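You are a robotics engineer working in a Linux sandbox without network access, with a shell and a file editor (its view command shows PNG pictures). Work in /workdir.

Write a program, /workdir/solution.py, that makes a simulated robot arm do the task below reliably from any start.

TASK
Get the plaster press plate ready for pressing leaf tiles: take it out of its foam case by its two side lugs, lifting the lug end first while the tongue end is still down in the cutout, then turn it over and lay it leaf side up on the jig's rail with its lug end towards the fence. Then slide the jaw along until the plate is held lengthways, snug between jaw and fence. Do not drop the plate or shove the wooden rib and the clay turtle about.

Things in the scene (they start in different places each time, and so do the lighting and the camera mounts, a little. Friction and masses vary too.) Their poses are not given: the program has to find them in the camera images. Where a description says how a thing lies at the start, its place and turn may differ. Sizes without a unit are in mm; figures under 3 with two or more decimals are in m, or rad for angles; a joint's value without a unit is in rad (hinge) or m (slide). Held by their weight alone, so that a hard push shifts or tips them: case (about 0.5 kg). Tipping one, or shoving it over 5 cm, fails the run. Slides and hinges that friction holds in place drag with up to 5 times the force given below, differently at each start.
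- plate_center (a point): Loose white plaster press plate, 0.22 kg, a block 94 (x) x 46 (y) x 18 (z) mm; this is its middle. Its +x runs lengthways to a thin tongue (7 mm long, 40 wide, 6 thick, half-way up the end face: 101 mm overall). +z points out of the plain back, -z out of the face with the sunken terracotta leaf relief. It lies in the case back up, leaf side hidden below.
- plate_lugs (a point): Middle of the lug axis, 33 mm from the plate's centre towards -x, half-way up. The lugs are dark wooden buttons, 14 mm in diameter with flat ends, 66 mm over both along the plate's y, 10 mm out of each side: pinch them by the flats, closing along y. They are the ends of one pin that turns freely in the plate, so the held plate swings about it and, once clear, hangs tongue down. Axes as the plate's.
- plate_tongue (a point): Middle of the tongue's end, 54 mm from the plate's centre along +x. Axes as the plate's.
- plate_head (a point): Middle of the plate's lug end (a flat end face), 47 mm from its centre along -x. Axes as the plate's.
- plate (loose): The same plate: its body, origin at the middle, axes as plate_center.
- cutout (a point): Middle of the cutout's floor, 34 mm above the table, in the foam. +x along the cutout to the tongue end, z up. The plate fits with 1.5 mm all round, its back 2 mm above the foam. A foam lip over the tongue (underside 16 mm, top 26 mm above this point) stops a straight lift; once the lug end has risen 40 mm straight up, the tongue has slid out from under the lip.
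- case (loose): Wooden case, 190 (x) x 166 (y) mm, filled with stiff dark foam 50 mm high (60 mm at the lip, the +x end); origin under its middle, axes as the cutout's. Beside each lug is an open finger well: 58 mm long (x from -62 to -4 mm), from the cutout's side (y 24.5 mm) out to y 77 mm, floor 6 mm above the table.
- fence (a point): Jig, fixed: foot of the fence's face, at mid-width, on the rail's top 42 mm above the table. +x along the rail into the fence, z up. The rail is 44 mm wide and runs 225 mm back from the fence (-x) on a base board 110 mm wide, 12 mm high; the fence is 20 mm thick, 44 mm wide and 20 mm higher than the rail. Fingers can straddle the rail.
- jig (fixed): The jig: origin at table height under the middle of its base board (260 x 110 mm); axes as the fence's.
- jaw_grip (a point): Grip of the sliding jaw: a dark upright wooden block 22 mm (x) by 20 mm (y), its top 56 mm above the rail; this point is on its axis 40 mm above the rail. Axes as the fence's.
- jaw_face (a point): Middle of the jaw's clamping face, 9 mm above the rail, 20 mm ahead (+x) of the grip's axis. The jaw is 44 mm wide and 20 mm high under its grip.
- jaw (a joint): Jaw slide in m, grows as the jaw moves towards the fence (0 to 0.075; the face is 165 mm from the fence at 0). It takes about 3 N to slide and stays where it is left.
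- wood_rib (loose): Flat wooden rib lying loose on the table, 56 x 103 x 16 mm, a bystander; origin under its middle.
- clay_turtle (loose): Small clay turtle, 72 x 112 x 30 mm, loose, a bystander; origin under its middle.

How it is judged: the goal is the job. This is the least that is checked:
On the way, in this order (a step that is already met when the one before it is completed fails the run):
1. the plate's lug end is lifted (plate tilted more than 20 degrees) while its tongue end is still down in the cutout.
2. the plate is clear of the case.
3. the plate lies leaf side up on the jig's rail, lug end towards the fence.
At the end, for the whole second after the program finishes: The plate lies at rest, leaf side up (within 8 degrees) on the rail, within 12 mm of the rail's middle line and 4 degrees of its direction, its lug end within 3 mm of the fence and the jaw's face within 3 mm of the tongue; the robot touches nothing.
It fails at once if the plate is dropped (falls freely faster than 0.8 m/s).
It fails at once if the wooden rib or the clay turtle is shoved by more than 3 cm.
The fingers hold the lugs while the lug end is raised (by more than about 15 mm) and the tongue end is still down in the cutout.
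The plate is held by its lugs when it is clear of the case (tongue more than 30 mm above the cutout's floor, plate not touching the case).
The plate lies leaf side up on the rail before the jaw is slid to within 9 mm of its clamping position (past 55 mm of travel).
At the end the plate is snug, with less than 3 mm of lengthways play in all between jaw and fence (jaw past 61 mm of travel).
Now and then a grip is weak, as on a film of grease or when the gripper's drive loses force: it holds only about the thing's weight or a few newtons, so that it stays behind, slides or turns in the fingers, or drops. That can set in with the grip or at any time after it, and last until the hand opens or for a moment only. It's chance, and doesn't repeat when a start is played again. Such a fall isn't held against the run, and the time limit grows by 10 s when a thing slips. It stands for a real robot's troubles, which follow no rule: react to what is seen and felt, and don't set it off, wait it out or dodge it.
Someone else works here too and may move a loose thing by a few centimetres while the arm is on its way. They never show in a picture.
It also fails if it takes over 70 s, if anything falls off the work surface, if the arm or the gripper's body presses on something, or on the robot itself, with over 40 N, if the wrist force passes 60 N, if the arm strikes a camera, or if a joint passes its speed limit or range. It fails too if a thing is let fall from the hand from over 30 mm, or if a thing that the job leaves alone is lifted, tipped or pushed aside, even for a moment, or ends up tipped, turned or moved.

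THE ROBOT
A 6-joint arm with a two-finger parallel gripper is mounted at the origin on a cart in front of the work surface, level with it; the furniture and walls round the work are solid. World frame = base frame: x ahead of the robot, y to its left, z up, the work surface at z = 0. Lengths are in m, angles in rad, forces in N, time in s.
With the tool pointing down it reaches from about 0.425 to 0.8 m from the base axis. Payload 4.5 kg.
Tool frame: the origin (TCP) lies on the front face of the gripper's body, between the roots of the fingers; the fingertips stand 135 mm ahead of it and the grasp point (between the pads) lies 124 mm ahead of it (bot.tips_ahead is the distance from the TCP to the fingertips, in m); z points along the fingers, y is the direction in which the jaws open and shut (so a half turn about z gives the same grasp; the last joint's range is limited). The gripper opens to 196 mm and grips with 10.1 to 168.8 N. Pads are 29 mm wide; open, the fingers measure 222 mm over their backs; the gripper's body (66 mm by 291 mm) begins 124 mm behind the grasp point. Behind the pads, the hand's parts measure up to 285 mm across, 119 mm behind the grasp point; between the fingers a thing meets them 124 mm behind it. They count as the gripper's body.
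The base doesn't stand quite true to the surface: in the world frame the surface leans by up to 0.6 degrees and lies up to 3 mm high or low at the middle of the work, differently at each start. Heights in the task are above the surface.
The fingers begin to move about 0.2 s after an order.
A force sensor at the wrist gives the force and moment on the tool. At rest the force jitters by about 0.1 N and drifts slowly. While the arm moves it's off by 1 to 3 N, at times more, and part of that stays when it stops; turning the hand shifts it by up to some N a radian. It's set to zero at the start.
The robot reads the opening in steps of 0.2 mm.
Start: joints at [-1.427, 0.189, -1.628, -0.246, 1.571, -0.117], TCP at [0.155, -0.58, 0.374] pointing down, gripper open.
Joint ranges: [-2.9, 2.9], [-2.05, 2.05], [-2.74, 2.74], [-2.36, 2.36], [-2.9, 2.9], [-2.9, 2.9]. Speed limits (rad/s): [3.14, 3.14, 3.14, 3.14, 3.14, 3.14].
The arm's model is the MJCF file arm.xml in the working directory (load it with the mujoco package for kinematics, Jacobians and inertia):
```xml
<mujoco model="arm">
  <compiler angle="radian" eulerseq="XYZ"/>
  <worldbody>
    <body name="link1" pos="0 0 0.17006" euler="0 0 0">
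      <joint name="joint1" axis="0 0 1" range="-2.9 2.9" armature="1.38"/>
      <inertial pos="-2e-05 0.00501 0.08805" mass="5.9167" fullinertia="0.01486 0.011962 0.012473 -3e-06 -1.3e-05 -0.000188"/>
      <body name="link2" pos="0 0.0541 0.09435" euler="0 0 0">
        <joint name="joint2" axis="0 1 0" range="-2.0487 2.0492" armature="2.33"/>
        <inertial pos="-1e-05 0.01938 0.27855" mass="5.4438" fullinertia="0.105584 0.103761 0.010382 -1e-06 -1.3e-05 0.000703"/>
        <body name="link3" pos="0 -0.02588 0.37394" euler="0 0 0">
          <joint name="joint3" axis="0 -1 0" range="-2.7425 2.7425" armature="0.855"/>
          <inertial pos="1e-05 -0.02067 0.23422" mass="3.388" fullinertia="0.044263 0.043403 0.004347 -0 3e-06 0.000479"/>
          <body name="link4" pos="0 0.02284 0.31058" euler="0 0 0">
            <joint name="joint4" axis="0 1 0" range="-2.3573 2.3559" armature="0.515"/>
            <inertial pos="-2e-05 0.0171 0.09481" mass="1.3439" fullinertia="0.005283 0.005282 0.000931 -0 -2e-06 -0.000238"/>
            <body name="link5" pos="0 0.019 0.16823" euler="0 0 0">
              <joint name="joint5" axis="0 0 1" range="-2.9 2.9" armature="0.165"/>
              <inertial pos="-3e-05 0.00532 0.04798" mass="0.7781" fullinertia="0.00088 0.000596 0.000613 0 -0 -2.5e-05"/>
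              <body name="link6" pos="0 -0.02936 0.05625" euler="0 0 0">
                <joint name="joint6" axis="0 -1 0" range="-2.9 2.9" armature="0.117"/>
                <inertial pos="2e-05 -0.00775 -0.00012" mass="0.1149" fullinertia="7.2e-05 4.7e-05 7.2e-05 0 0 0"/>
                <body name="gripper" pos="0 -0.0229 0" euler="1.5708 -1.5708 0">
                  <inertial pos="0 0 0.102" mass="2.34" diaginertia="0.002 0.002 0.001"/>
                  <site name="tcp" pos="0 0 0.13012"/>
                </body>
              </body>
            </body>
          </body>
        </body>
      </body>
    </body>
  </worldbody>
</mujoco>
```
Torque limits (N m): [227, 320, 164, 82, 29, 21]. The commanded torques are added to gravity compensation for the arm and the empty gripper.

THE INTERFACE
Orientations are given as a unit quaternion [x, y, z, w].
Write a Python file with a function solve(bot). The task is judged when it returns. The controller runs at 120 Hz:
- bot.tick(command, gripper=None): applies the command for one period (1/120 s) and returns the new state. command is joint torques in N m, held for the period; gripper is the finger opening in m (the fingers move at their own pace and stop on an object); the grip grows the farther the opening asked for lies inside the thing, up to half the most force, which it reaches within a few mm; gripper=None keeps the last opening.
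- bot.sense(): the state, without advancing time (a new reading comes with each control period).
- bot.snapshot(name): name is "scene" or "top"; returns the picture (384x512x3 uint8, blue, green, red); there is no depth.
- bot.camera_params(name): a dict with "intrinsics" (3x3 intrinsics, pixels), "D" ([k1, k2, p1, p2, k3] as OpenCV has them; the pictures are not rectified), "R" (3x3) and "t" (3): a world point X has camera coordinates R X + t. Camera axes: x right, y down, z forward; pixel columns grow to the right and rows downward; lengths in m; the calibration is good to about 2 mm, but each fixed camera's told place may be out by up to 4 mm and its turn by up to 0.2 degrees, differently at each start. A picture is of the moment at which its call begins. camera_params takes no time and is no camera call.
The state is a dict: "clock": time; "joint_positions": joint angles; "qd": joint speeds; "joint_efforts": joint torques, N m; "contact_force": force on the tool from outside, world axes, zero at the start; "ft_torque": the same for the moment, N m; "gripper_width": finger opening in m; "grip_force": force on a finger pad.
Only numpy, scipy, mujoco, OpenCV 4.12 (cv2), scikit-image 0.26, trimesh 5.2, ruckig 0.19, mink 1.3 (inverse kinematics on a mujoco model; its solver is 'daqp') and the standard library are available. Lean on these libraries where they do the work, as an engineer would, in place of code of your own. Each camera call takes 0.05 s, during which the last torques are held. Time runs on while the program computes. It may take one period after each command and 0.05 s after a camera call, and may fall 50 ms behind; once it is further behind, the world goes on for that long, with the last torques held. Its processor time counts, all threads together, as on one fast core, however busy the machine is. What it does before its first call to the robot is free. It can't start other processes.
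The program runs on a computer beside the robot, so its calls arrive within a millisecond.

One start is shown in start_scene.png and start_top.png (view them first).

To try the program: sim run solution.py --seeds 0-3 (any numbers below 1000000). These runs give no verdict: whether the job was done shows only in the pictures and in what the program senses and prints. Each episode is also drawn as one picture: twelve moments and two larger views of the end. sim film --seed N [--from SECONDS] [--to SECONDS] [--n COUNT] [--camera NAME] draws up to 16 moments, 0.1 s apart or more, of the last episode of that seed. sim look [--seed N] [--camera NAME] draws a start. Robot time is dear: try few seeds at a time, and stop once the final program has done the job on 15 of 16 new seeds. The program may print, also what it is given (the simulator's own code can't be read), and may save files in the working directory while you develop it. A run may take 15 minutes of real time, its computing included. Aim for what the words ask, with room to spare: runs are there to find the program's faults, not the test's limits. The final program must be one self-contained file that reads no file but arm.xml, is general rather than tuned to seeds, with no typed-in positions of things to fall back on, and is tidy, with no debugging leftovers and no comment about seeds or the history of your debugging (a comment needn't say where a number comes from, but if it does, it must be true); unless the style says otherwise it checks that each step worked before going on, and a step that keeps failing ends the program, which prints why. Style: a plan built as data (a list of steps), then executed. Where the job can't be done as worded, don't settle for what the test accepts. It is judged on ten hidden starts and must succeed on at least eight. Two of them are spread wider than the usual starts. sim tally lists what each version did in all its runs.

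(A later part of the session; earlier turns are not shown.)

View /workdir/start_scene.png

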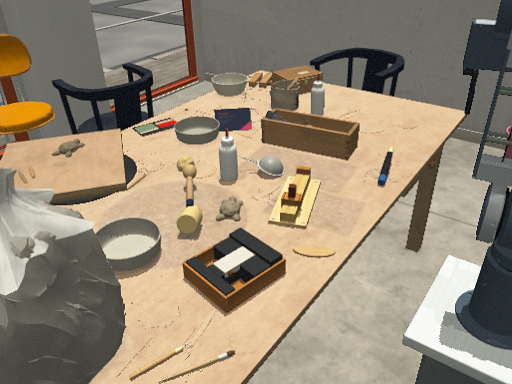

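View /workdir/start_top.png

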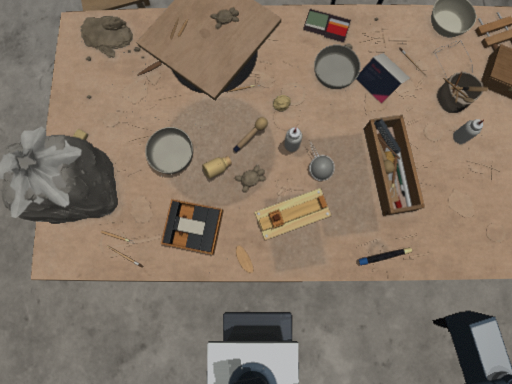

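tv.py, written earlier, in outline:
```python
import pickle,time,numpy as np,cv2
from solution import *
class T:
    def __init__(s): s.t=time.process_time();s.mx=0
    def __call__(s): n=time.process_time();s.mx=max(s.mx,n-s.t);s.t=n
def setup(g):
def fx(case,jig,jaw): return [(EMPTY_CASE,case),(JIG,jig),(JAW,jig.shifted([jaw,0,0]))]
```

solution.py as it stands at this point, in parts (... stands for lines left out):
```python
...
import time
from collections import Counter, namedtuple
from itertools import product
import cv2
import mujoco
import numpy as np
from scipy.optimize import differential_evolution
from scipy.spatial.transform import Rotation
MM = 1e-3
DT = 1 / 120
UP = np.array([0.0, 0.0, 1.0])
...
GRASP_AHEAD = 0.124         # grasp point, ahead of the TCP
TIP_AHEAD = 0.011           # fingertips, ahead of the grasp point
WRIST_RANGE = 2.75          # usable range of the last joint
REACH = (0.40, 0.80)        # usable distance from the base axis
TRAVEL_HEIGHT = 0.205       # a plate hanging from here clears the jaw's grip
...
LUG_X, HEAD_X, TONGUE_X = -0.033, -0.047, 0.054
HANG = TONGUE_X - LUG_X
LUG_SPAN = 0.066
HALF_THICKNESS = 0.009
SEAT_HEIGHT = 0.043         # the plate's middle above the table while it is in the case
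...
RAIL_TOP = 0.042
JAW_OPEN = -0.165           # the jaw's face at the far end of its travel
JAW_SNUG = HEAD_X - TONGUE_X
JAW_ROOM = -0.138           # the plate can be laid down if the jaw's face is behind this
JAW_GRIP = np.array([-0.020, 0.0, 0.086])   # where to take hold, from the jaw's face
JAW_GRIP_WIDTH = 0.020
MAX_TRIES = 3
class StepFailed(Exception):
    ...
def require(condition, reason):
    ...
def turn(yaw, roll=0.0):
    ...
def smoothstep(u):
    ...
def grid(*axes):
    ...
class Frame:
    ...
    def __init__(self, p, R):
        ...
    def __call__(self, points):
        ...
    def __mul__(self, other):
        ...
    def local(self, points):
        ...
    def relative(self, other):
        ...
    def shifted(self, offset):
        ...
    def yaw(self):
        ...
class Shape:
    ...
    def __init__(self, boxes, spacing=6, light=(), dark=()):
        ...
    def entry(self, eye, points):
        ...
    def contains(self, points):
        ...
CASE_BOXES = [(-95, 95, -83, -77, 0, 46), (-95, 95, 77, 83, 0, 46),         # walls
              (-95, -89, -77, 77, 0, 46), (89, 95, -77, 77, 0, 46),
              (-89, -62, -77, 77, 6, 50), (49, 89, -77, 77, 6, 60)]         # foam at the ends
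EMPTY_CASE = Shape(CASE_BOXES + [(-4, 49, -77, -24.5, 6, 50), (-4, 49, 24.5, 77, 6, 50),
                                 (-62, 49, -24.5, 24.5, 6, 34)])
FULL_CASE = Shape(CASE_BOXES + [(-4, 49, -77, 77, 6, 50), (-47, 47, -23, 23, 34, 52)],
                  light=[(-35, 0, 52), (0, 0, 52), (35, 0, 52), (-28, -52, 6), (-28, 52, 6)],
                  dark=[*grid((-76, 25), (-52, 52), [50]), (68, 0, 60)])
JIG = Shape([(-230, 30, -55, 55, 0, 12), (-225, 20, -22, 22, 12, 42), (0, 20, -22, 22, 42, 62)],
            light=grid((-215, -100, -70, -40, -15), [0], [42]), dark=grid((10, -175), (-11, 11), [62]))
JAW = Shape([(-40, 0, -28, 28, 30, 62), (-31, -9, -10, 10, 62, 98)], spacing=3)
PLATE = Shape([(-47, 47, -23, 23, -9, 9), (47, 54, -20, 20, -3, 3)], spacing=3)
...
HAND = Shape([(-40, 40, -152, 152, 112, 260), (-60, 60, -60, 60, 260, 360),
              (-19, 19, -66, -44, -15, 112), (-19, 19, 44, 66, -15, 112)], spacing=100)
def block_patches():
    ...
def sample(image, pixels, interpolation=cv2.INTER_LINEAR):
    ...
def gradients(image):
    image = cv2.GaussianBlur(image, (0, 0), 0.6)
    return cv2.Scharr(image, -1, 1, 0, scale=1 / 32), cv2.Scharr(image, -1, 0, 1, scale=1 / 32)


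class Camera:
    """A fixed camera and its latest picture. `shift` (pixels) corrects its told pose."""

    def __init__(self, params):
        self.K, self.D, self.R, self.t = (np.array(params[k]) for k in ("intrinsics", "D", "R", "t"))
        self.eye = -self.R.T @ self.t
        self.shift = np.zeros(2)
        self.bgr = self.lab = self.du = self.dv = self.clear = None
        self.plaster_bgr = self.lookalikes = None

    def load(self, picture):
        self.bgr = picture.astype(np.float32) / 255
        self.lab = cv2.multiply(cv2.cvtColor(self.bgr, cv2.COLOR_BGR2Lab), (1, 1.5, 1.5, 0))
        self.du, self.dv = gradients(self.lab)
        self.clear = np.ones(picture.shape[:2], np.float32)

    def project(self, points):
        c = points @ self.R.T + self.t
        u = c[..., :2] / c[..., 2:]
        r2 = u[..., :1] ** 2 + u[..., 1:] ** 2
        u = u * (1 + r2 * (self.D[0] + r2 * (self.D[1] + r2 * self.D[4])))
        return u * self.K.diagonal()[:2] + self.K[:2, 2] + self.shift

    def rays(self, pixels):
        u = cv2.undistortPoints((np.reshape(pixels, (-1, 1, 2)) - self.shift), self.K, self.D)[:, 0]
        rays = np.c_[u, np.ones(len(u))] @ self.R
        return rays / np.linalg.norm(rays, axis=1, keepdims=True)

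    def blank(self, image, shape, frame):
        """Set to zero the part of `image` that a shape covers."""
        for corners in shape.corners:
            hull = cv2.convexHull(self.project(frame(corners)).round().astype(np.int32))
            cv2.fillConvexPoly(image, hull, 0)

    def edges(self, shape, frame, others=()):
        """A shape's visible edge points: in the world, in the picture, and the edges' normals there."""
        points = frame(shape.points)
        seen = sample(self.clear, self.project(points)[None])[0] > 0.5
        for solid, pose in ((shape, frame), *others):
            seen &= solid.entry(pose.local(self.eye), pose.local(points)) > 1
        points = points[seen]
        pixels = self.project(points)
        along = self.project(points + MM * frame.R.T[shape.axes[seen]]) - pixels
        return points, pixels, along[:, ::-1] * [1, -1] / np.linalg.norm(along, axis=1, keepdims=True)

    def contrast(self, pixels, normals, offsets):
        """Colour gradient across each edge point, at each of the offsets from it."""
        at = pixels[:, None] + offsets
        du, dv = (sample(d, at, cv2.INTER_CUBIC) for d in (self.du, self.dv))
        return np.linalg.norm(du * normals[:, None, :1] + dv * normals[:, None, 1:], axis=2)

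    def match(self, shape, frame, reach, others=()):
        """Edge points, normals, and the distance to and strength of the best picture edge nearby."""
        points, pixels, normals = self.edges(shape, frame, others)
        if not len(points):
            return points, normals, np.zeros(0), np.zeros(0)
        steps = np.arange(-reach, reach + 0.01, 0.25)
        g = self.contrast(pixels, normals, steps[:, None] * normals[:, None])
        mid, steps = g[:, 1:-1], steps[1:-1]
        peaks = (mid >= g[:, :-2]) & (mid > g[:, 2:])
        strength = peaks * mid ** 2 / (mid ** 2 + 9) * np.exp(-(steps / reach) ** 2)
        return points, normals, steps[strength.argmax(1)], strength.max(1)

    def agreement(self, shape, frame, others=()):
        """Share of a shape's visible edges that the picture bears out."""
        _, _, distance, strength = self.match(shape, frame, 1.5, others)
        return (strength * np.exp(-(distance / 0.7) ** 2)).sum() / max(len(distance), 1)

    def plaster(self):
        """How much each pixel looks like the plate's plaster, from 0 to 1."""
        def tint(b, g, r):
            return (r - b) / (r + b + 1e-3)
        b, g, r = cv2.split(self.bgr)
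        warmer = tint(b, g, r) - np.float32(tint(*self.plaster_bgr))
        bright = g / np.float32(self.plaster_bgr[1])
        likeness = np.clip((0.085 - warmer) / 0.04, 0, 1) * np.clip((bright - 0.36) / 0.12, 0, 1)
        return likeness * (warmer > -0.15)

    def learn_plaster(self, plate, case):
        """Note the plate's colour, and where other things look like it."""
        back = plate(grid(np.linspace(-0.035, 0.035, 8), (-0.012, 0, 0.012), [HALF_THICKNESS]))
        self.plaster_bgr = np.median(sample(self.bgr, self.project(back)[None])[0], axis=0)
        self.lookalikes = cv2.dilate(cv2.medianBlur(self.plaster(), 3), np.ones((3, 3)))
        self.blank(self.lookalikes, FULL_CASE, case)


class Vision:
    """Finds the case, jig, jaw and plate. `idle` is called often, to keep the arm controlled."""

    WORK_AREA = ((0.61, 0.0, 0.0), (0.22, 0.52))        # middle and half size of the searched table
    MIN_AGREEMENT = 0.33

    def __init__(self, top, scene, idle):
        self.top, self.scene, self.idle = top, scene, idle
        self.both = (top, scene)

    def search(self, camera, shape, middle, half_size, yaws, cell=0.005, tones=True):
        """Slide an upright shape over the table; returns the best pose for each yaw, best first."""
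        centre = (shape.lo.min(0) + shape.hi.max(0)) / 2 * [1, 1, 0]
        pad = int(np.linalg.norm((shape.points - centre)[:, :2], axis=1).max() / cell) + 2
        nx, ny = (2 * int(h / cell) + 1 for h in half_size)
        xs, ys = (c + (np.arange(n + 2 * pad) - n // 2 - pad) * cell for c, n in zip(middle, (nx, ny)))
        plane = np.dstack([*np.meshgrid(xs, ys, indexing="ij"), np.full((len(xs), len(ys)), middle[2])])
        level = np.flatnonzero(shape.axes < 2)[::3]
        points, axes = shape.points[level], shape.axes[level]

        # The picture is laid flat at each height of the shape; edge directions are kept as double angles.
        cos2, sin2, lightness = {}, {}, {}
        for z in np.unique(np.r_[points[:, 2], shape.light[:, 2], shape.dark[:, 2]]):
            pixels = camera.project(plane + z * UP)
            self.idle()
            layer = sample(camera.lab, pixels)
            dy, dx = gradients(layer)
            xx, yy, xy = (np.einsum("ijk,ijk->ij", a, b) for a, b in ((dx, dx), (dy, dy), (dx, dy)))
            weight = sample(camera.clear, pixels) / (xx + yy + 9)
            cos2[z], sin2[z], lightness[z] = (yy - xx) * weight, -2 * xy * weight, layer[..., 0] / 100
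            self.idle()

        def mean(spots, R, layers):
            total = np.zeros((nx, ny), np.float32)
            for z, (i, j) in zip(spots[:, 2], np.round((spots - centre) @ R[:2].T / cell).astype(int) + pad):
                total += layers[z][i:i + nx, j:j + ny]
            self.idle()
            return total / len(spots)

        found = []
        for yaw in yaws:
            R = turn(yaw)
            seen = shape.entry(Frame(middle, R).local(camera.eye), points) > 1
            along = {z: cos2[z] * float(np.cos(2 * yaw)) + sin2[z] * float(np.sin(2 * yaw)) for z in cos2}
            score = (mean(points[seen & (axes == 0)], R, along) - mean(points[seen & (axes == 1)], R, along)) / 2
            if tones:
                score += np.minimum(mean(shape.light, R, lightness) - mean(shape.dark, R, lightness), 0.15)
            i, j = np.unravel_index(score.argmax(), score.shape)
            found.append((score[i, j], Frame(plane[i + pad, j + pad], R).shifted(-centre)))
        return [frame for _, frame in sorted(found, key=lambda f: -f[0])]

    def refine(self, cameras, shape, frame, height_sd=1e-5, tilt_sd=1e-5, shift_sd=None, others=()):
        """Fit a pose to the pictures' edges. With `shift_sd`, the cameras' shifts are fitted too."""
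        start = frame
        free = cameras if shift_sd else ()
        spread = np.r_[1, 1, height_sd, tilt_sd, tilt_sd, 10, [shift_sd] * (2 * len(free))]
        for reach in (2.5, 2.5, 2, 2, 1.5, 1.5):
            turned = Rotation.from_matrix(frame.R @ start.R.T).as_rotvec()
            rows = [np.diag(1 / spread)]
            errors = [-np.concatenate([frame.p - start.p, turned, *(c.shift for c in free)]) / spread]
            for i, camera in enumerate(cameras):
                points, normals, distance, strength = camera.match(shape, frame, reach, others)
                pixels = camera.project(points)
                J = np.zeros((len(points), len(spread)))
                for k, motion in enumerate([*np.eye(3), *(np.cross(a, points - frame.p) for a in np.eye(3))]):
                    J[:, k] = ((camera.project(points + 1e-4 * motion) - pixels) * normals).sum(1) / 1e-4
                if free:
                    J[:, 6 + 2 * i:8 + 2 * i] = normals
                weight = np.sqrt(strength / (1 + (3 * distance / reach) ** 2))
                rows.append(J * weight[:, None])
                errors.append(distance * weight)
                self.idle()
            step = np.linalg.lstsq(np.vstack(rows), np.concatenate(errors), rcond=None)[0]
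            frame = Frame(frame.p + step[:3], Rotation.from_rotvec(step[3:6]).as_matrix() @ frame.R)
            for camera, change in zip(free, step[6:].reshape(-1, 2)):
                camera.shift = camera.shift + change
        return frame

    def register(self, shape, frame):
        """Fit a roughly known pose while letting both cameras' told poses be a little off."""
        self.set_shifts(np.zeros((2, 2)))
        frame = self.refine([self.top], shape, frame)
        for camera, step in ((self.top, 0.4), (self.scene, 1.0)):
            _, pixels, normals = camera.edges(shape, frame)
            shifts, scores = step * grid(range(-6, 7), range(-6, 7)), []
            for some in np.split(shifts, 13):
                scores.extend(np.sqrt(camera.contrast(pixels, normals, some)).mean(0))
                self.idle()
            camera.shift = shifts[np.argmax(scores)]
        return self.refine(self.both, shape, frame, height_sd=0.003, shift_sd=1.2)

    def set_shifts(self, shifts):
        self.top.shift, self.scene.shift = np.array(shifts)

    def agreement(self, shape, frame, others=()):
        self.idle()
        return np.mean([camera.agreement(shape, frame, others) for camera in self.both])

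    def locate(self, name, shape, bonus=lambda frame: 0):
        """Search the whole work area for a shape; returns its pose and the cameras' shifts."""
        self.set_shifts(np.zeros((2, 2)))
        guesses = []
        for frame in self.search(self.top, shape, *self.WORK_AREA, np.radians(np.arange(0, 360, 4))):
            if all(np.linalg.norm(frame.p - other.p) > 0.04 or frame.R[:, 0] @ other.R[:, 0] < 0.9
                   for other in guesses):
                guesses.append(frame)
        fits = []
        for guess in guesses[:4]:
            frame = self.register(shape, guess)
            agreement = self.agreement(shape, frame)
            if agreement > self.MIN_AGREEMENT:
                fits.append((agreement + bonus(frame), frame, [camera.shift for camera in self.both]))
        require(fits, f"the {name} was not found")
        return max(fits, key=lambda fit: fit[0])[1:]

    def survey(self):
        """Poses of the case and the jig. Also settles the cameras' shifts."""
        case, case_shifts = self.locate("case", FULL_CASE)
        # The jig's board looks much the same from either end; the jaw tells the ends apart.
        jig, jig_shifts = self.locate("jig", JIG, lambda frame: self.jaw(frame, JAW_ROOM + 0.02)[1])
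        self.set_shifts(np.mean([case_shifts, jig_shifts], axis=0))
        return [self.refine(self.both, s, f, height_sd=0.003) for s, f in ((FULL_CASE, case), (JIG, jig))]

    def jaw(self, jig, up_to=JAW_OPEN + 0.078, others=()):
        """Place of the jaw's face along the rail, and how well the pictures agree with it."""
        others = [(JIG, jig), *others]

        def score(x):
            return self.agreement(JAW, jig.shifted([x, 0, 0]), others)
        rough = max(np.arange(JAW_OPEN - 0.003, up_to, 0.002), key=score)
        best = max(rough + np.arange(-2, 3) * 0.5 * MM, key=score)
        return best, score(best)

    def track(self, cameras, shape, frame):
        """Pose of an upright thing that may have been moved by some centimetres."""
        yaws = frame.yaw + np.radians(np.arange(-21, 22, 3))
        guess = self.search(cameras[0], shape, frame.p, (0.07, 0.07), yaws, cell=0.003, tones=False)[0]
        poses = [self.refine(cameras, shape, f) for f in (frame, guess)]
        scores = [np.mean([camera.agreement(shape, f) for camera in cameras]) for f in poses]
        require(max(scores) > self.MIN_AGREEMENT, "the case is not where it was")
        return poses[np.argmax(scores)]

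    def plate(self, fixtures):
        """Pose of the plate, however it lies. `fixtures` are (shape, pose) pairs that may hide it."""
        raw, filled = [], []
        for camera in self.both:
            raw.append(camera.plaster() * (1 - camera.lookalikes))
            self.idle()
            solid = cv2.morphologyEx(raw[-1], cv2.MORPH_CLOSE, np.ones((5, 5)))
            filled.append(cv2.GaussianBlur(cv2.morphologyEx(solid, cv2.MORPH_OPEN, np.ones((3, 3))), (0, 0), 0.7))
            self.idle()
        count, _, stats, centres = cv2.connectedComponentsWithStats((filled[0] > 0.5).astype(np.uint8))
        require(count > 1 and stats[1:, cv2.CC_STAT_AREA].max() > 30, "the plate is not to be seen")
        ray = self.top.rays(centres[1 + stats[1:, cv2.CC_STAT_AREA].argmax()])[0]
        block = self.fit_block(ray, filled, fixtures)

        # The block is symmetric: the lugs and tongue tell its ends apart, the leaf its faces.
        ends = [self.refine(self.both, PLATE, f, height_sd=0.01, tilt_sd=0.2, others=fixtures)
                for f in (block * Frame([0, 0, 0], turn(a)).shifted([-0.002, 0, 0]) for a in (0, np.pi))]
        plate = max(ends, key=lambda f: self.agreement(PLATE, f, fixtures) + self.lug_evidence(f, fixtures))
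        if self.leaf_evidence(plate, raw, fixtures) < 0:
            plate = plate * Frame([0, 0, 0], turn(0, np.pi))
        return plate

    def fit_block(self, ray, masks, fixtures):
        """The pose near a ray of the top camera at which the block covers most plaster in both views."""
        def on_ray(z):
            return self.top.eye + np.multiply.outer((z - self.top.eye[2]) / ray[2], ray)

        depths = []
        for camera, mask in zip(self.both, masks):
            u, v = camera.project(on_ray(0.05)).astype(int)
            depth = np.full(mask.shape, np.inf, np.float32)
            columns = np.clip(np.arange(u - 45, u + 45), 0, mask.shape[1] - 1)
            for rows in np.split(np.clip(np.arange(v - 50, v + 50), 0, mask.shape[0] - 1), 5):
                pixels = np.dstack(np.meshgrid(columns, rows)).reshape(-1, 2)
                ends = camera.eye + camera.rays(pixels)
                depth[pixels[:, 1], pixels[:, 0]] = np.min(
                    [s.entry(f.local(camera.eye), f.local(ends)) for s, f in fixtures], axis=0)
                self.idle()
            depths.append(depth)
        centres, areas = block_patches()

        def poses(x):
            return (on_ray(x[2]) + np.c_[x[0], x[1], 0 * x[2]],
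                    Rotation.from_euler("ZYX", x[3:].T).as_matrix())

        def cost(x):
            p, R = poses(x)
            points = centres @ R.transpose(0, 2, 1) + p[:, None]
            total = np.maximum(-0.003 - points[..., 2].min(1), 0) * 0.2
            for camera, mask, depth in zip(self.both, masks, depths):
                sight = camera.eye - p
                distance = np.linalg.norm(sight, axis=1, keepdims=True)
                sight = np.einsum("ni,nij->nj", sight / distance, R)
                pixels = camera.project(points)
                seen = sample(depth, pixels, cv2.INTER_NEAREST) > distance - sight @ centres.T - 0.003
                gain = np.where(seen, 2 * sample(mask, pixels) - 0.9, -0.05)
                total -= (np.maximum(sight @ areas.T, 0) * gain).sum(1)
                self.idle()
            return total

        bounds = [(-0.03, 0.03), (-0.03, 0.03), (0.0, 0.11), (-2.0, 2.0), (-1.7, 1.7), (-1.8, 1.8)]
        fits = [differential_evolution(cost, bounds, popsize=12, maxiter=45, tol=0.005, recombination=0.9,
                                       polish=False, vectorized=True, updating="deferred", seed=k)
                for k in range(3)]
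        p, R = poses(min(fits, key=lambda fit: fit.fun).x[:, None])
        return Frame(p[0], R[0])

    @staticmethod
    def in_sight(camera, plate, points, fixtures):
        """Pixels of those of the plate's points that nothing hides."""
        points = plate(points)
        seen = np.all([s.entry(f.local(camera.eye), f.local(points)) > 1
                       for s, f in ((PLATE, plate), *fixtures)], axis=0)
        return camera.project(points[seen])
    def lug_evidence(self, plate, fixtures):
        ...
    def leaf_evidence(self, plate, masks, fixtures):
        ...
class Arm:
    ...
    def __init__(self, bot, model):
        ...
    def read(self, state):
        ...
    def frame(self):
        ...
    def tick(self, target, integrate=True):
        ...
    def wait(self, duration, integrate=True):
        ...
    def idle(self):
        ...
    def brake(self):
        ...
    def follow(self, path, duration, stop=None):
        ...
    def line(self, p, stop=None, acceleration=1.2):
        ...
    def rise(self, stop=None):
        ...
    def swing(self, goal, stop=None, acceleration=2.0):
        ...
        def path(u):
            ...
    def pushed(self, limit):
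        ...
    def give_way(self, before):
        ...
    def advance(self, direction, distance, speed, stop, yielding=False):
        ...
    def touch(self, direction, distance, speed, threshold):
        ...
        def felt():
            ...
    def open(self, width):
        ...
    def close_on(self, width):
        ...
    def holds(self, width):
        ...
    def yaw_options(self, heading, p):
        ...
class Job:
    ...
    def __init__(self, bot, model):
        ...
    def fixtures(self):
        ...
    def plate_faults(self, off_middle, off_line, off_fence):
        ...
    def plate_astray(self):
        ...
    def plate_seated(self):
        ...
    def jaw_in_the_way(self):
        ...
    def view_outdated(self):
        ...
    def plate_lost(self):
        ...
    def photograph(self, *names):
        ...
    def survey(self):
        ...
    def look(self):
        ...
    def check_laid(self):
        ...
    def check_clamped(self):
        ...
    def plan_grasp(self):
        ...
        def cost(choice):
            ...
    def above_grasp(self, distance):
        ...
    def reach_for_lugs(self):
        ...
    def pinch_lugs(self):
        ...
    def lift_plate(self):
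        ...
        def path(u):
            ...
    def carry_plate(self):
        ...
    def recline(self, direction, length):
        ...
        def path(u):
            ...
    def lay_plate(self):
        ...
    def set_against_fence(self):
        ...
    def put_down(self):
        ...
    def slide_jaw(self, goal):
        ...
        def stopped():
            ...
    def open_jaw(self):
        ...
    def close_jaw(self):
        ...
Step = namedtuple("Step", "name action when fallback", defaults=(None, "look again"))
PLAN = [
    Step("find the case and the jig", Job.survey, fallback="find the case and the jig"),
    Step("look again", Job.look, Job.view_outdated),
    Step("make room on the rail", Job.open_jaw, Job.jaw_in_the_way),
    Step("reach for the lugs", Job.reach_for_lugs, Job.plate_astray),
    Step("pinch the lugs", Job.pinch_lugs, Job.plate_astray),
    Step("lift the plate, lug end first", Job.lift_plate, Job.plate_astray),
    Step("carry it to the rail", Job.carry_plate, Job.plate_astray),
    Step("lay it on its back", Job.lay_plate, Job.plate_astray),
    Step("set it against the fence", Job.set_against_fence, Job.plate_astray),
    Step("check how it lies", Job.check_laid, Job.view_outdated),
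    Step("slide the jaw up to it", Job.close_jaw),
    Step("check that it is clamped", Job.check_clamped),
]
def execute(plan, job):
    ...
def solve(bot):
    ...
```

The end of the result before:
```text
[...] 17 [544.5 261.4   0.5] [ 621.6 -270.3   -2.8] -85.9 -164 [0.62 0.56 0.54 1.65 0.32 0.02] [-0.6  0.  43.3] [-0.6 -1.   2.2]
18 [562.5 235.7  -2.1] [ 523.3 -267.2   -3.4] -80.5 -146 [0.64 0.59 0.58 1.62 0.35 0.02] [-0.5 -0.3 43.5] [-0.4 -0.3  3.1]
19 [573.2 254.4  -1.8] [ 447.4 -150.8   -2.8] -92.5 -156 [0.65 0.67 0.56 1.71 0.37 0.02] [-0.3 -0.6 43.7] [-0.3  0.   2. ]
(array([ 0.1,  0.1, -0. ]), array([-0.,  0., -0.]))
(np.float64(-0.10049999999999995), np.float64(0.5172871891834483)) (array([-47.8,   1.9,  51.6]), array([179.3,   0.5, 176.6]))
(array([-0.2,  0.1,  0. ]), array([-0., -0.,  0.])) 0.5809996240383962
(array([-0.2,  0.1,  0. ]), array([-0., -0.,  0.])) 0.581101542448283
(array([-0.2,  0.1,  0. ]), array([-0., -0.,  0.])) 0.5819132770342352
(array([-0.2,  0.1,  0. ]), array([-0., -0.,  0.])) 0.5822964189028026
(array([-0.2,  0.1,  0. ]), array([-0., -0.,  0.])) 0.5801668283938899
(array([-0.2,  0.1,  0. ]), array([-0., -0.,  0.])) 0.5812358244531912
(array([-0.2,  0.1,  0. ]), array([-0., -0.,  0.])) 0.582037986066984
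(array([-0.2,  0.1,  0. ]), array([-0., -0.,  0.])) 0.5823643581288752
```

```bash
cd /workdir; python - <<'E'
s=open('solution.py').read()
a=s.index("        block = self.fit_block(ray, filled");b=s.index("        if self.leaf_evidence(plate")
s=s[:a]+'''        blocks = self.fit_block(ray, filled, fixtures)

        # Silhouettes fix the height and tilt poorly, so the edges are tried from several starts.
        # The block is symmetric: the lugs and tongue tell its ends apart, the leaf its faces.
        def fitted(frame):
            return self.refine(self.both, PLATE, frame, height_sd=0.01, tilt_sd=0.2, others=fixtures)

        def merit(frame):
            return self.agreement(PLATE, frame, fixtures) + 0.3 * self.lug_evidence(frame, fixtures)
        plate = max((fitted(block * Frame([0, 0, 0], turn(end)).shifted([-0.002, 0, 0]))
                     for block in blocks for end in (0, np.pi)), key=merit)
        plate = max((fitted(Frame(plate.p + slide * ray, plate.R)) for slide in (-0.005, 0, 0.005)), key=merit)
'''+s[b:]
a=s.index("        bounds = [(-0.03");b=s.index("    @staticmethod\n    def in_sight")
s=s[:a]+'''        # A plate mostly comes to rest flat, or else with its lug axis level.
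        blocks = []
        for seed, (pitch, roll) in enumerate([(0, 0), (1.7, 0), (1.7, 0), (1.7, 0.6), (1.7, 1.8), (1.7, 1.8)]):
            bounds = [(-0.03, 0.03), (-0.03, 0.03), (0.0, 0.11), (-2.0, 2.0), (-pitch, pitch), (-roll, roll)]
            fit = differential_evolution(cost, bounds, popsize=12, maxiter=40, tol=0.005, recombination=0.9,
                                         polish=False, vectorized=True, updating="deferred", seed=seed)
            p, R = poses(fit.x[:, None])
            blocks.append((fit.fun, Frame(p[0], R[0])))
        best = min(value for value, _ in blocks)
        return [block for value, block in blocks if value <= best + 0.2 * abs(best)]

'''+s[b:]
s=s.replace('"""The pose near a ray of the top camera at which the block covers most plaster in both views."""','"""Poses near a ray of the top camera at which the block covers much plaster in both views."""')
open('solution.py','w').write(s)
E
cat > syn.py <<'E'
from tv import *
import sys
from multiprocessing import Pool
np.set_printoptions(suppress=True,linewidth=200)
D=pickle.load(open('drops.pkl','rb'))
LUG=Shape([(-39,-27,-33,33,-6,6)]);BL=Shape([(-48,48,-24,24,-9,10.5),(-41,-25,-34,34,-8,8)])
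def render(c,img,pl,case,F,rng,top):
    img=img.astype(np.float32).copy();col=c.plaster_bgr*255
    for fr,erase in((case.shifted(SEAT_HEIGHT*UP),True),(pl,False)):
        u,v=c.project(fr.p).astype(int);px=grid(np.arange(u-35,u+35,.5),np.arange(v-35,v+35,.5))-.25;r=c.rays(px);E=c.eye+r
        dep=np.min([s.entry(f.local(c.eye),f.local(E)) for s,f in F],0)
        out=np.zeros((len(px),3));m=np.zeros(len(px))
        if erase: m=1.*(BL.entry(fr.local(c.eye),fr.local(E))<np.inf);out[:]=55
        else:
            a=PLATE.entry(fr.local(c.eye),fr.local(E));b=LUG.entry(fr.local(c.eye),fr.local(E));t=np.minimum(a,b);m=1.*((t<np.inf)&(t<dep+.002))
            k=m>0;P=fr.local(c.eye+r[k]*t[k,None]);hf=np.where((P[:,:1]>.0471),[.054,.02,.003],[.047,.023,.009]);ax=np.argmin(hf-abs(P),1);n=np.eye(3)[ax]*np.sign(P);nw=n@fr.R.T
            sh=.5+.5*np.clip(nw@np.array([*rng.normal(size=2)*.2,.97]),0,1)
            o=col*sh[:,None]*(1 if top else 1.05);leaf=(n[:,2]<0)&(P[:,0]<.047)&((P[:,0]/.038)**2+(P[:,1]/.014)**2<1)&((abs(P[:,1])<.004)|(np.sin((P[:,0]+abs(P[:,1]))*600)>0))
            o[leaf]*=[.3,.45,.8];o[b[k]<a[k]]=col*[.1,.17,.33];out[k]=o
        m=m.reshape(140,140).T;out=out.reshape(140,140,3).transpose(1,0,2)*m[...,None]
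        m,out=(cv2.GaussianBlur(cv2.resize(x,(70,70),interpolation=cv2.INTER_AREA),(0,0),.6 if top else .35) for x in(m,out))
        img[v-35:v+35,u-35:u+35]=img[v-35:v+35,u-35:u+35]*(1-m[...,None])+out+rng.normal(size=out.shape)*2.5*m[...,None]
    return img.clip(0,255).astype(np.uint8)
def run(seed):
    g=pickle.load(open(f'd/g{seed}.pkl','rb'));v,case,jig,jaw,_=setup(g);F=fx(case,jig,jaw);rng=np.random.default_rng(seed);res=[]
    for k,(s,ph,p,R) in enumerate(D):
        if s!=seed or k%(6 if ph=='lift' else 2): continue
        pl=Frame(p+UP*(case.p[2] if p[1]>case.p[1]-.12 else jig.p[2]),R)
        ims=[render(c,g[n],pl,case,F,rng,n=='top') for c,n in zip(v.both,('top','scene'))]
        for c,i in zip(v.both,ims): c.load(i)
        t=time.process_time()
        try: e=v.plate(F)
        except StepFailed as x: print(k,x);continue
        dl=np.linalg.norm(e([LUG_X,0,0])-pl([LUG_X,0,0]))*1e3;da=np.degrees(np.arccos(np.clip(e.R[:,1]@R[:,1],-1,1)))
        bad=dl>5 or da>8;res.append((dl,da,bad,time.process_time()-t,abs(R[2,1])<.6))
        if bad:
            print(k,ph,round(dl,1),round(da),*desc(pl),*desc(e))
            o=[]
            for c,i in zip(v.both,ims):
                u=c.project(pl.p).astype(int)-30;im=cv2.resize(i[u[1]:u[1]+60,u[0]:u[0]+60],None,fx=4,fy=4)
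                for q in c.edges(PLATE,e,F)[1]: cv2.circle(im,tuple(((q-u+.5)*4).astype(int).tolist()),0,(255,0,0))
                o.append(im)
            cv2.imwrite(f'pics/bad{k}.png',np.hstack(o))
    return res
if __name__=="__main__":
    r=np.array(sum(Pool(4).map(run,[0,4,8,14]),[]));print(len(r),np.median(r,0),r[:,2].mean(),r[r[:,4]>0,2].mean(),r[:,3].max())
E
python syn.py; python tv.py | cut -c 85-
```

```text
200 [0.5565666  0.8984112  0.         0.73825982 1.        ] 0.095 0.09947643979057591 0.881666758999998
.02] [-0.5  0.  43.1] [-0.7 -0.4  2.1]
02] [-0.2  0.3 42.9] [-0.8 -1.2  0.9]
.02] [-0.1  0.2 42.7] [-0.8 -0.7  3. ]
02] [-0.3 -0.  43.4] [-0.9 -1.5  2.3]
02] [-0.4 -0.3 43.5] [-0.5 -1.1  1.6]
.02] [-0.2 -0.1 43.5] [-0.6 -0.9  2.2]
02] [-0.3  0.  43.3] [-0.9 -1.3  1.3]
02] [-0.5 -0.2 43.8] [-0.1  0.1  2. ]
02] [-0.8  0.1 43.3] [-0.5 -1.8  1.5]
.02] [ 0.2  0.5 42.8] [-0.8 -1.7  1.4]
.02] [ 0.  -0.3 43.2] [-0.8 -0.7  1.9]
.02] [-0.   0.1 43.1] [-1.1 -1.7  2.7]
.02] [ 0.3  0.2 42.8] [-0.7 -1.1  1.9]
.02] [-0.2  0.1 43.2] [-1.  -1.2  2.2]
0.02] [ 0.4 -0.1 43. ] [-0.3 -1.1  2.3]
.02] [-0.3 -0.  43.2] [-0.6 -0.5  1.8]
.02] [-0.5 -0.4 43.9] [-0.5 -0.7  1. ]
.02] [-0.6  0.1 43.3] [-0.7 -1.1  2.2]
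.02] [-0.5 -0.2 43.4] [-0.4 -0.3  3.1]
.02] [-0.3 -0.5 43.5] [-0.4 -0.1  2.3]

1.9,  51.4]), array([179.4,   0.8, 176.7]))








multiprocessing/pool.py:48: UserWarning: Gimbal lock detected. Setting third angle to zero since it is not possible to uniquely determine all angles.
  return list(map(*args))
multiprocessing/pool.py:48: UserWarning: Gimbal lock detected. Setting third angle to zero since it is not possible to uniquely determine all angles.
  return list(map(*args))
multiprocessing/pool.py:48: UserWarning: Gimbal lock detected. Setting third angle to zero since it is not possible to uniquely determine all angles.
  return list(map(*args))
```

```bash
cd /workdir; cat > mont.py <<'E'
import glob,cv2,numpy as np,re
fs=sorted(glob.glob('pics/bad*.png'),key=lambda f:int(re.findall(r'\d+',f)[0]))[:24];c=[cv2.putText(cv2.imread(f),f[8:-4],(3,20),0,.7,(0,255,0),2) for f in fs]
while len(c)%4:c.append(c[0]*0)
cv2.imwrite('z.png',np.vstack([np.hstack(c[i:i+4]) for i in range(0,len(c),4)]))
E
python -W ignore -u syn.py | sort -n; python mont.py
```

View /workdir/z.png

```text
82 carry 9.9 1 [612.3 -57.7  93.6] [-109.   90.    0.] [612.5 -57.2  83.7] [ 112.3   88.4 -139.5]
90 lower 9.8 2 [613.1 -57.9  93.6] [-108.6   90.     0. ] [612.6 -57.2  83.8] [ 133.1   88.1 -118.2]
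92 lower 9.5 3 [610.9 -60.2  93.6] [-108.1   90.     0. ] [609.6 -57.2  84.2] [ 108.7   85.7 -142.8]
94 lower 11.3 1 [611.  -59.9  93.6] [-109.5   90.     0. ] [610.7 -59.2  82.3] [ 121.9   88.3 -129. ]
98 lower 10.4 2 [612.1 -64.8  93.6] [160.3  90.  -90.5] [613.6 -65.5  83.2] [ -0.2  89.1 107.4]
100 lower 18.3 2 [608.  -64.1  93.6] [-110.6   90.     0. ] [608.8 -64.9  75.4] [ 144.9   88.9 -106. ]
102 lower 11.4 1 [612.6 -59.7  93.6] [-109.7   90.     0. ] [612.9 -59.8  82.2] [ 113.5   89.2 -138. ]
104 lower 14.5 2 [607.9 -59.4  93.6] [-24.6  90.   94.9] [607.8 -59.2  79.2] [ 109.    88.1 -132.4]
106 lower 10.1 3 [610.5 -61.6  93.6] [-112.5   90.     0. ] [609.1 -58.4  83.6] [ 109.4   85.1 -137.4]
108 lower 9.3 4 [609.  -59.6  93.6] [-125.5   90.   -19.7] [607.8 -56.6  84.4] [ 115.2   86.3 -136.4]
110 lower 18.9 2 [611.7 -63.9  93.6] [-111.2   90.     0. ] [613.1 -64.9  74.8] [ 39.1  89.5 148.2]
114 lower 11.2 3 [613.6 -59.6  93.6] [158.8  90.  -88.9] [612.5 -58.4  82.4] [ 135.    86.5 -113. ]
116 lower 10.3 3 [611.9 -58.5  93.6] [-109.7   90.     0. ] [610.6 -56.1  83.4] [ 120.4   86.  -130.4]
118 lower 10.9 2 [609.8 -62.3  93.6] [-109.8   90.     0. ] [609.5 -61.4  82.7] [ 125.5   87.7 -125.7]
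200 [0.5565666  0.8984112  0.         0.74251291 1.        ] 0.095 0.09947643979057591 0.9115299999999991
212 lower 1.7 9 [ 552.7 -194.3   96.9] [-89.2  90.    0. ] [ 555.5 -198.8   96.6] [-57.7  83.7  23.4]
226 lower 1.8 9 [ 553.7 -195.5   96.9] [-89.9  90.    0. ] [ 556.4 -200.1   96.3] [-56.2  83.6  24.9]
330 lower 2.7 8 [ 544.7 -202.8   94.9] [-95.1  90.    0. ] [ 548.2 -209.    93.8] [-54.5  81.4  34.4]
456 lower 44.9 21 [ 668.7 -139.8   89.5] [-106.3   64.3    0. ] [ 670.4 -148.1   49.4] [-122.8   52.2    5.1]
460 lower 36.4 2 [ 665.1 -138.9   89.2] [-107.1   63.5    0. ] [ 670.6 -143.3   54.8] [-109.9   59.2   -0.7]
```

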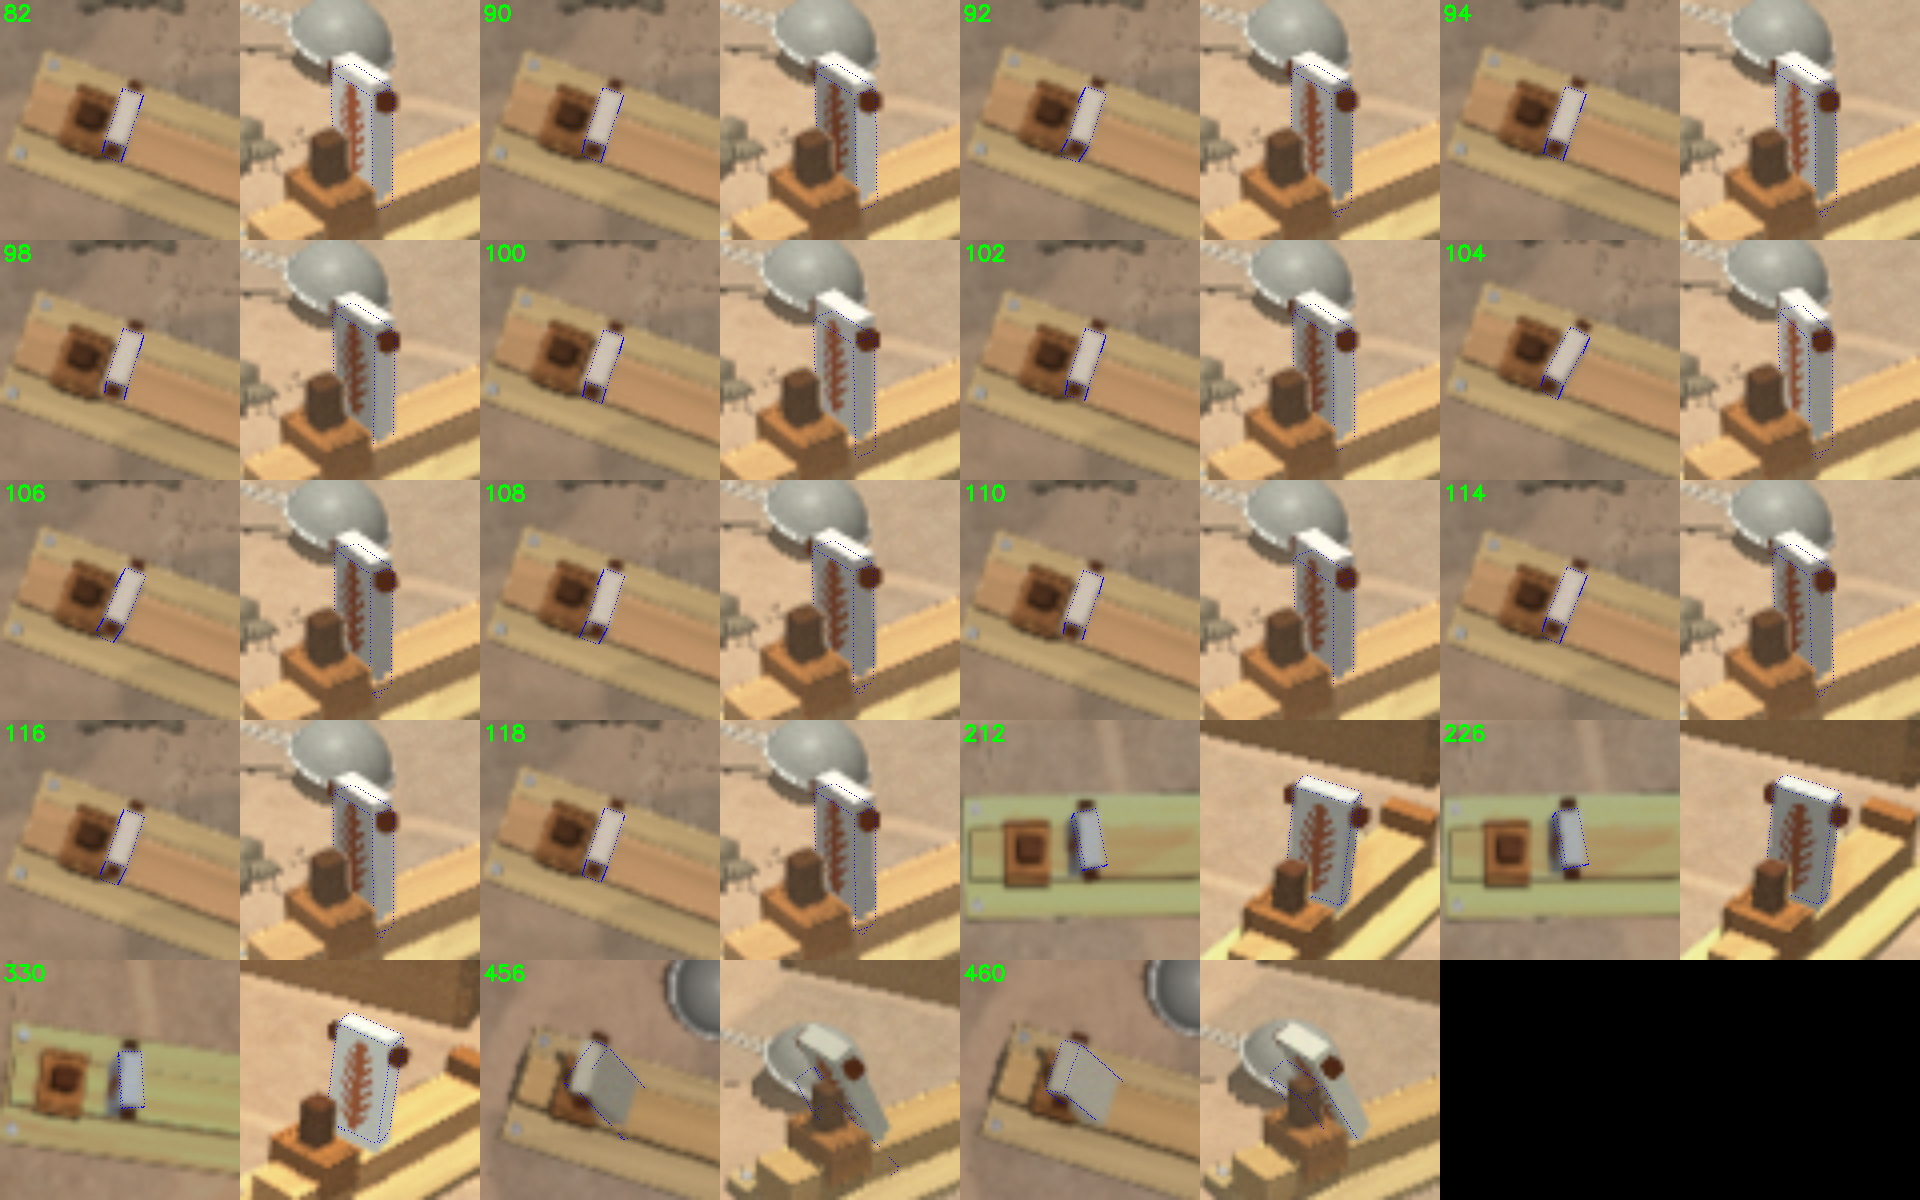

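```bash
cd /workdir; python - <<'E'
s=open('solution.py').read()
s=s.replace('''        blocks = self.fit_block(ray, filled, fixtures)
''','''        # Where the background itself looks like plaster, a pixel says nothing either way.
        blocks = self.fit_block(ray, [np.maximum(mask, 0.5 * camera.lookalikes)
                                      for mask, camera in zip(filled, self.both)], fixtures)
''')
s=s.replace('''            total = np.maximum(-0.003 - points[..., 2].min(1), 0) * 0.2
''','''            core = (core_points @ R.transpose(0, 2, 1) + p[:, None]).reshape(-1, 3)
            buried = np.any([core[:, 2] < -0.003, *(s.contains(f.local(core)) for s, f in fixtures)], axis=0)
            total = 0.003 * buried.reshape(len(p), -1).mean(1)
''').replace('''        centres, areas = block_patches()
''','''        centres, areas = block_patches()
        core_points = grid((-0.044, -0.015, 0.015, 0.044), (-0.018, 0.018), (-0.004, 0.004))
''')
open('solution.py','w').write(s)
E
rm pics/bad*; python -W ignore -u syn.py | sort -n
cat > mkdev.sh <<'E'
cat solution.py - > dev.py <<'X'

import pickle,os
LOG=[];SN=[]
_t=Arm.tick
def _tick(s,target,integrate=True):
    _t(s,target,integrate);LOG.append(np.r_[s.state['clock'],s.target[:4],s.target[:3]-s.p,0,0,0,s.state['contact_force'],s.state['gripper_width'],s.state['grip_force'],s.state['joint_efforts']])
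Arm.tick=_tick
_l=Camera.load
def _load(s,p): _l(s,p);SN.append((len(LOG),p,dict(intrinsics=s.K,D=s.D,R=s.R,t=s.t)))
Camera.load=_load
def _d(p): return (p.p*1e3).round(1).tolist(),Rotation.from_matrix(p.R).as_euler('ZYX',degrees=True).round(1).tolist()
def _w(st):
    def f(j):
        try: st.action(j)
        finally:
            x=''
            if st.action in(Job.look,Job.check_laid,Job.check_clamped): x=(_d(j.jig.relative(j.plate)),round(j.jaw*1e3,1))
            elif st.action is Job.survey: x=(_d(j.case),_d(j.jig),round(j.jaw*1e3,1))
            elif 'pinch' in st.name: x=((j.arm.p-j.grasp[:3])@j.arm.frame.R*1e3).round(1)
            elif st.action in(Job.lay_plate,Job.set_against_fence,Job.close_jaw): x=(j.jig.local(j.arm.p)*1e3).round(1),round(j.jaw*1e3,1)
            if x is not '':print('  %.1f'%j.arm.state['clock'],st.name[:14],x)
    return st._replace(action=f)
PLAN=[_w(s) for s in PLAN]
_s=solve
def solve(bot):
    try:_s(bot)
    finally:
        n='logs/%d.pkl'%int(abs(bot.camera_params('top')['t'][0])*1e6);pickle.dump((np.array(LOG),SN),open(n,'wb'));print(n)
X
sed -i "s/x is not ''/len(x)/" dev.py
E
mkdir -p logs; sh mkdev.sh; sim run dev.py --seeds 1-4
```

```text
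200 [0.5651217  0.85512895 0.         0.8322137  1.        ] 0.015 0.015706806282722512 1.106585926000001
212 lower 1.7 9 [ 552.7 -194.3   96.9] [-89.2  90.    0. ] [ 555.5 -198.8   96.6] [-57.9  83.7  23.3]
226 lower 1.6 9 [ 553.7 -195.5   96.9] [-89.9  90.    0. ] [ 556.6 -200.1   96.8] [-56.1  83.3  25.3]
230 lower 1.5 10 [ 554.3 -198.3   96.9] [-180.   90.  -91.] [ 557.2 -203.    96.8] [-57.6  82.9  22.1]
seed 1: ran (34.57 s, 0.07 s of it while the program computed)
  peaks (forces smoothed over 0.04 s; joint_speed as a share of its limit): {'wrist_N': 29.15, 'joint_speed': 0.58}
  printed:
      1.8 find the case  (([601.7, 256.2, -2.0], [-71.8, 0.0, -0.0]), ([478.5, -194.2, -2.7], [-88.5, 0.0, -0.0]), np.float64(-159.5))
      7.3 pinch the lugs [-0. -0. -0.]
      15.7 lay it on its  (array([-24. ,   0. ,  50.8]), np.float64(-159.5))
      17.5 set it against (array([-15.3,  -0.3,  48.2]), np.float64(-159.5))
      21.9 check how it l (([-47.8, 2.4, 54.8], [179.6, -2.7, 177.0]), np.float64(-159.5))
      29.0 slide the jaw  (array([-113.6,   -3. ,   86. ]), np.float64(-101.8))
      33.3 check that it  (([-47.6, 2.4, 52.7], [179.8, 1.3, 178.8]), np.float64(-101.5))
    33.3 s: the plate lies leaf side up, clamped between jaw and fence.
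    logs/31476.pkl
seed 2: ran (33.82 s, 0.07 s of it while the program computed)
  peaks (forces smoothed over 0.04 s; joint_speed as a share of its limit): {'wrist_N': 25.25, 'joint_speed': 0.57}
  printed:
      1.8 find the case  (([609.4, 223.3, -2.8], [-106.5, 0.0, 0.0]), ([508.6, -223.3, -5.3], [-104.2, 0.0, 0.0]), np.float64(-155.5))
      7.2 pinch the lugs [-0. -0. -0.]
      15.6 lay it on its  (array([-24. ,   0. ,  48.8]), np.float64(-155.5))
      17.5 set it against (array([-15.3,   0.1,  45.6]), np.float64(-155.5))
      21.8 check how it l (([-46.8, 2.3, 50.8], [179.2, 0.7, 177.7]), np.float64(-155.0))
      28.6 slide the jaw  (array([-108.6,   -1.2,   85.4]), np.float64(-99.5))
      32.5 check that it  (([-46.6, 2.7, 50.8], [178.3, 1.1, 177.1]), np.float64(-100.5))
    32.5 s: the plate lies leaf side up, clamped between jaw and fence.
    logs/17125.pkl
seed 3: ran (33.97 s, 0.07 s of it while the program computed)
  peaks (forces smoothed over 0.04 s; joint_speed as a share of its limit): {'wrist_N': 26.71, 'joint_speed': 0.57}
  printed:
      1.7 find the case  (([602.4, 200.5, -2.0], [-86.9, -0.0, 0.0]), ([546.2, -400.2, -3.2], [-89.3, -0.0, 0.0]), np.float64(-157.0))
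      7.1 pinch the lugs [-0.   0.  -0.1]
      15.8 lay it on its  (array([-23.9,   0. ,  48. ]), np.float64(-157.0))
      17.6 set it against (array([-16.3,  -0.1,  45.2]), np.float64(-157.0))
      22.4 check how it l (([-48.6, 2.3, 52.4], [179.3, 2.3, 177.0]), np.float64(-157.0))
      29.0 slide the jaw  (array([-114.2,   -3. ,   87.1]), np.float64(-101.3))
      32.7 check that it  (([-48.4, 2.0, 52.8], [-179.8, 1.6, 176.9]), np.float64(-101.0))
    32.7 s: the plate lies leaf side up, clamped between jaw and fence.
    logs/26449.pkl
seed 4: ran (34.03 s, 0.06 s of it while the program computed)
  peaks (forces smoothed over 0.04 s; joint_speed as a share of its limit): {'wrist_N': 39.27, 'joint_speed': 0.57}
  printed:
      1.8 find the case  (([583.9, 206.0, -1.1], [-106.8, -0.0, -0.0]), ([549.9, -326.9, 1.0], [-90.8, -0.0, -0.0]), np.float64(-156.5))
      7.2 pinch the lugs [-0.  -0.  -0.1]
      15.7 lay it on its  (array([-24. ,   0. ,  47.8]), np.float64(-156.5))
      17.6 set it against (array([-14.6,  -0.1,  45.5]), np.float64(-156.5))
      22.3 check how it l (([-50.1, -2.6, 56.8], [-178.4, -2.6, 178.6]), np.float64(-157.0))
      29.0 slide the jaw  (array([-112.1,   -3.8,   85.9]), np.float64(-101.3))
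      32.7 check that it  (([-49.1, -1.6, 54.7], [-179.3, 0.2, 179.0]), np.float64(-100.5))
    32.7 s: the plate lies leaf side up, clamped between jaw and fence.
    logs/25689.pkl
seed 1 drawn, picture: /workdir/pics/film_26_1.png
seed 2 drawn, picture: /workdir/pics/film_26_2.png
seed 3 drawn, picture: /workdir/pics/film_26_3.png
seed 4 drawn, picture: /workdir/pics/film_26_4.png
4 run
```

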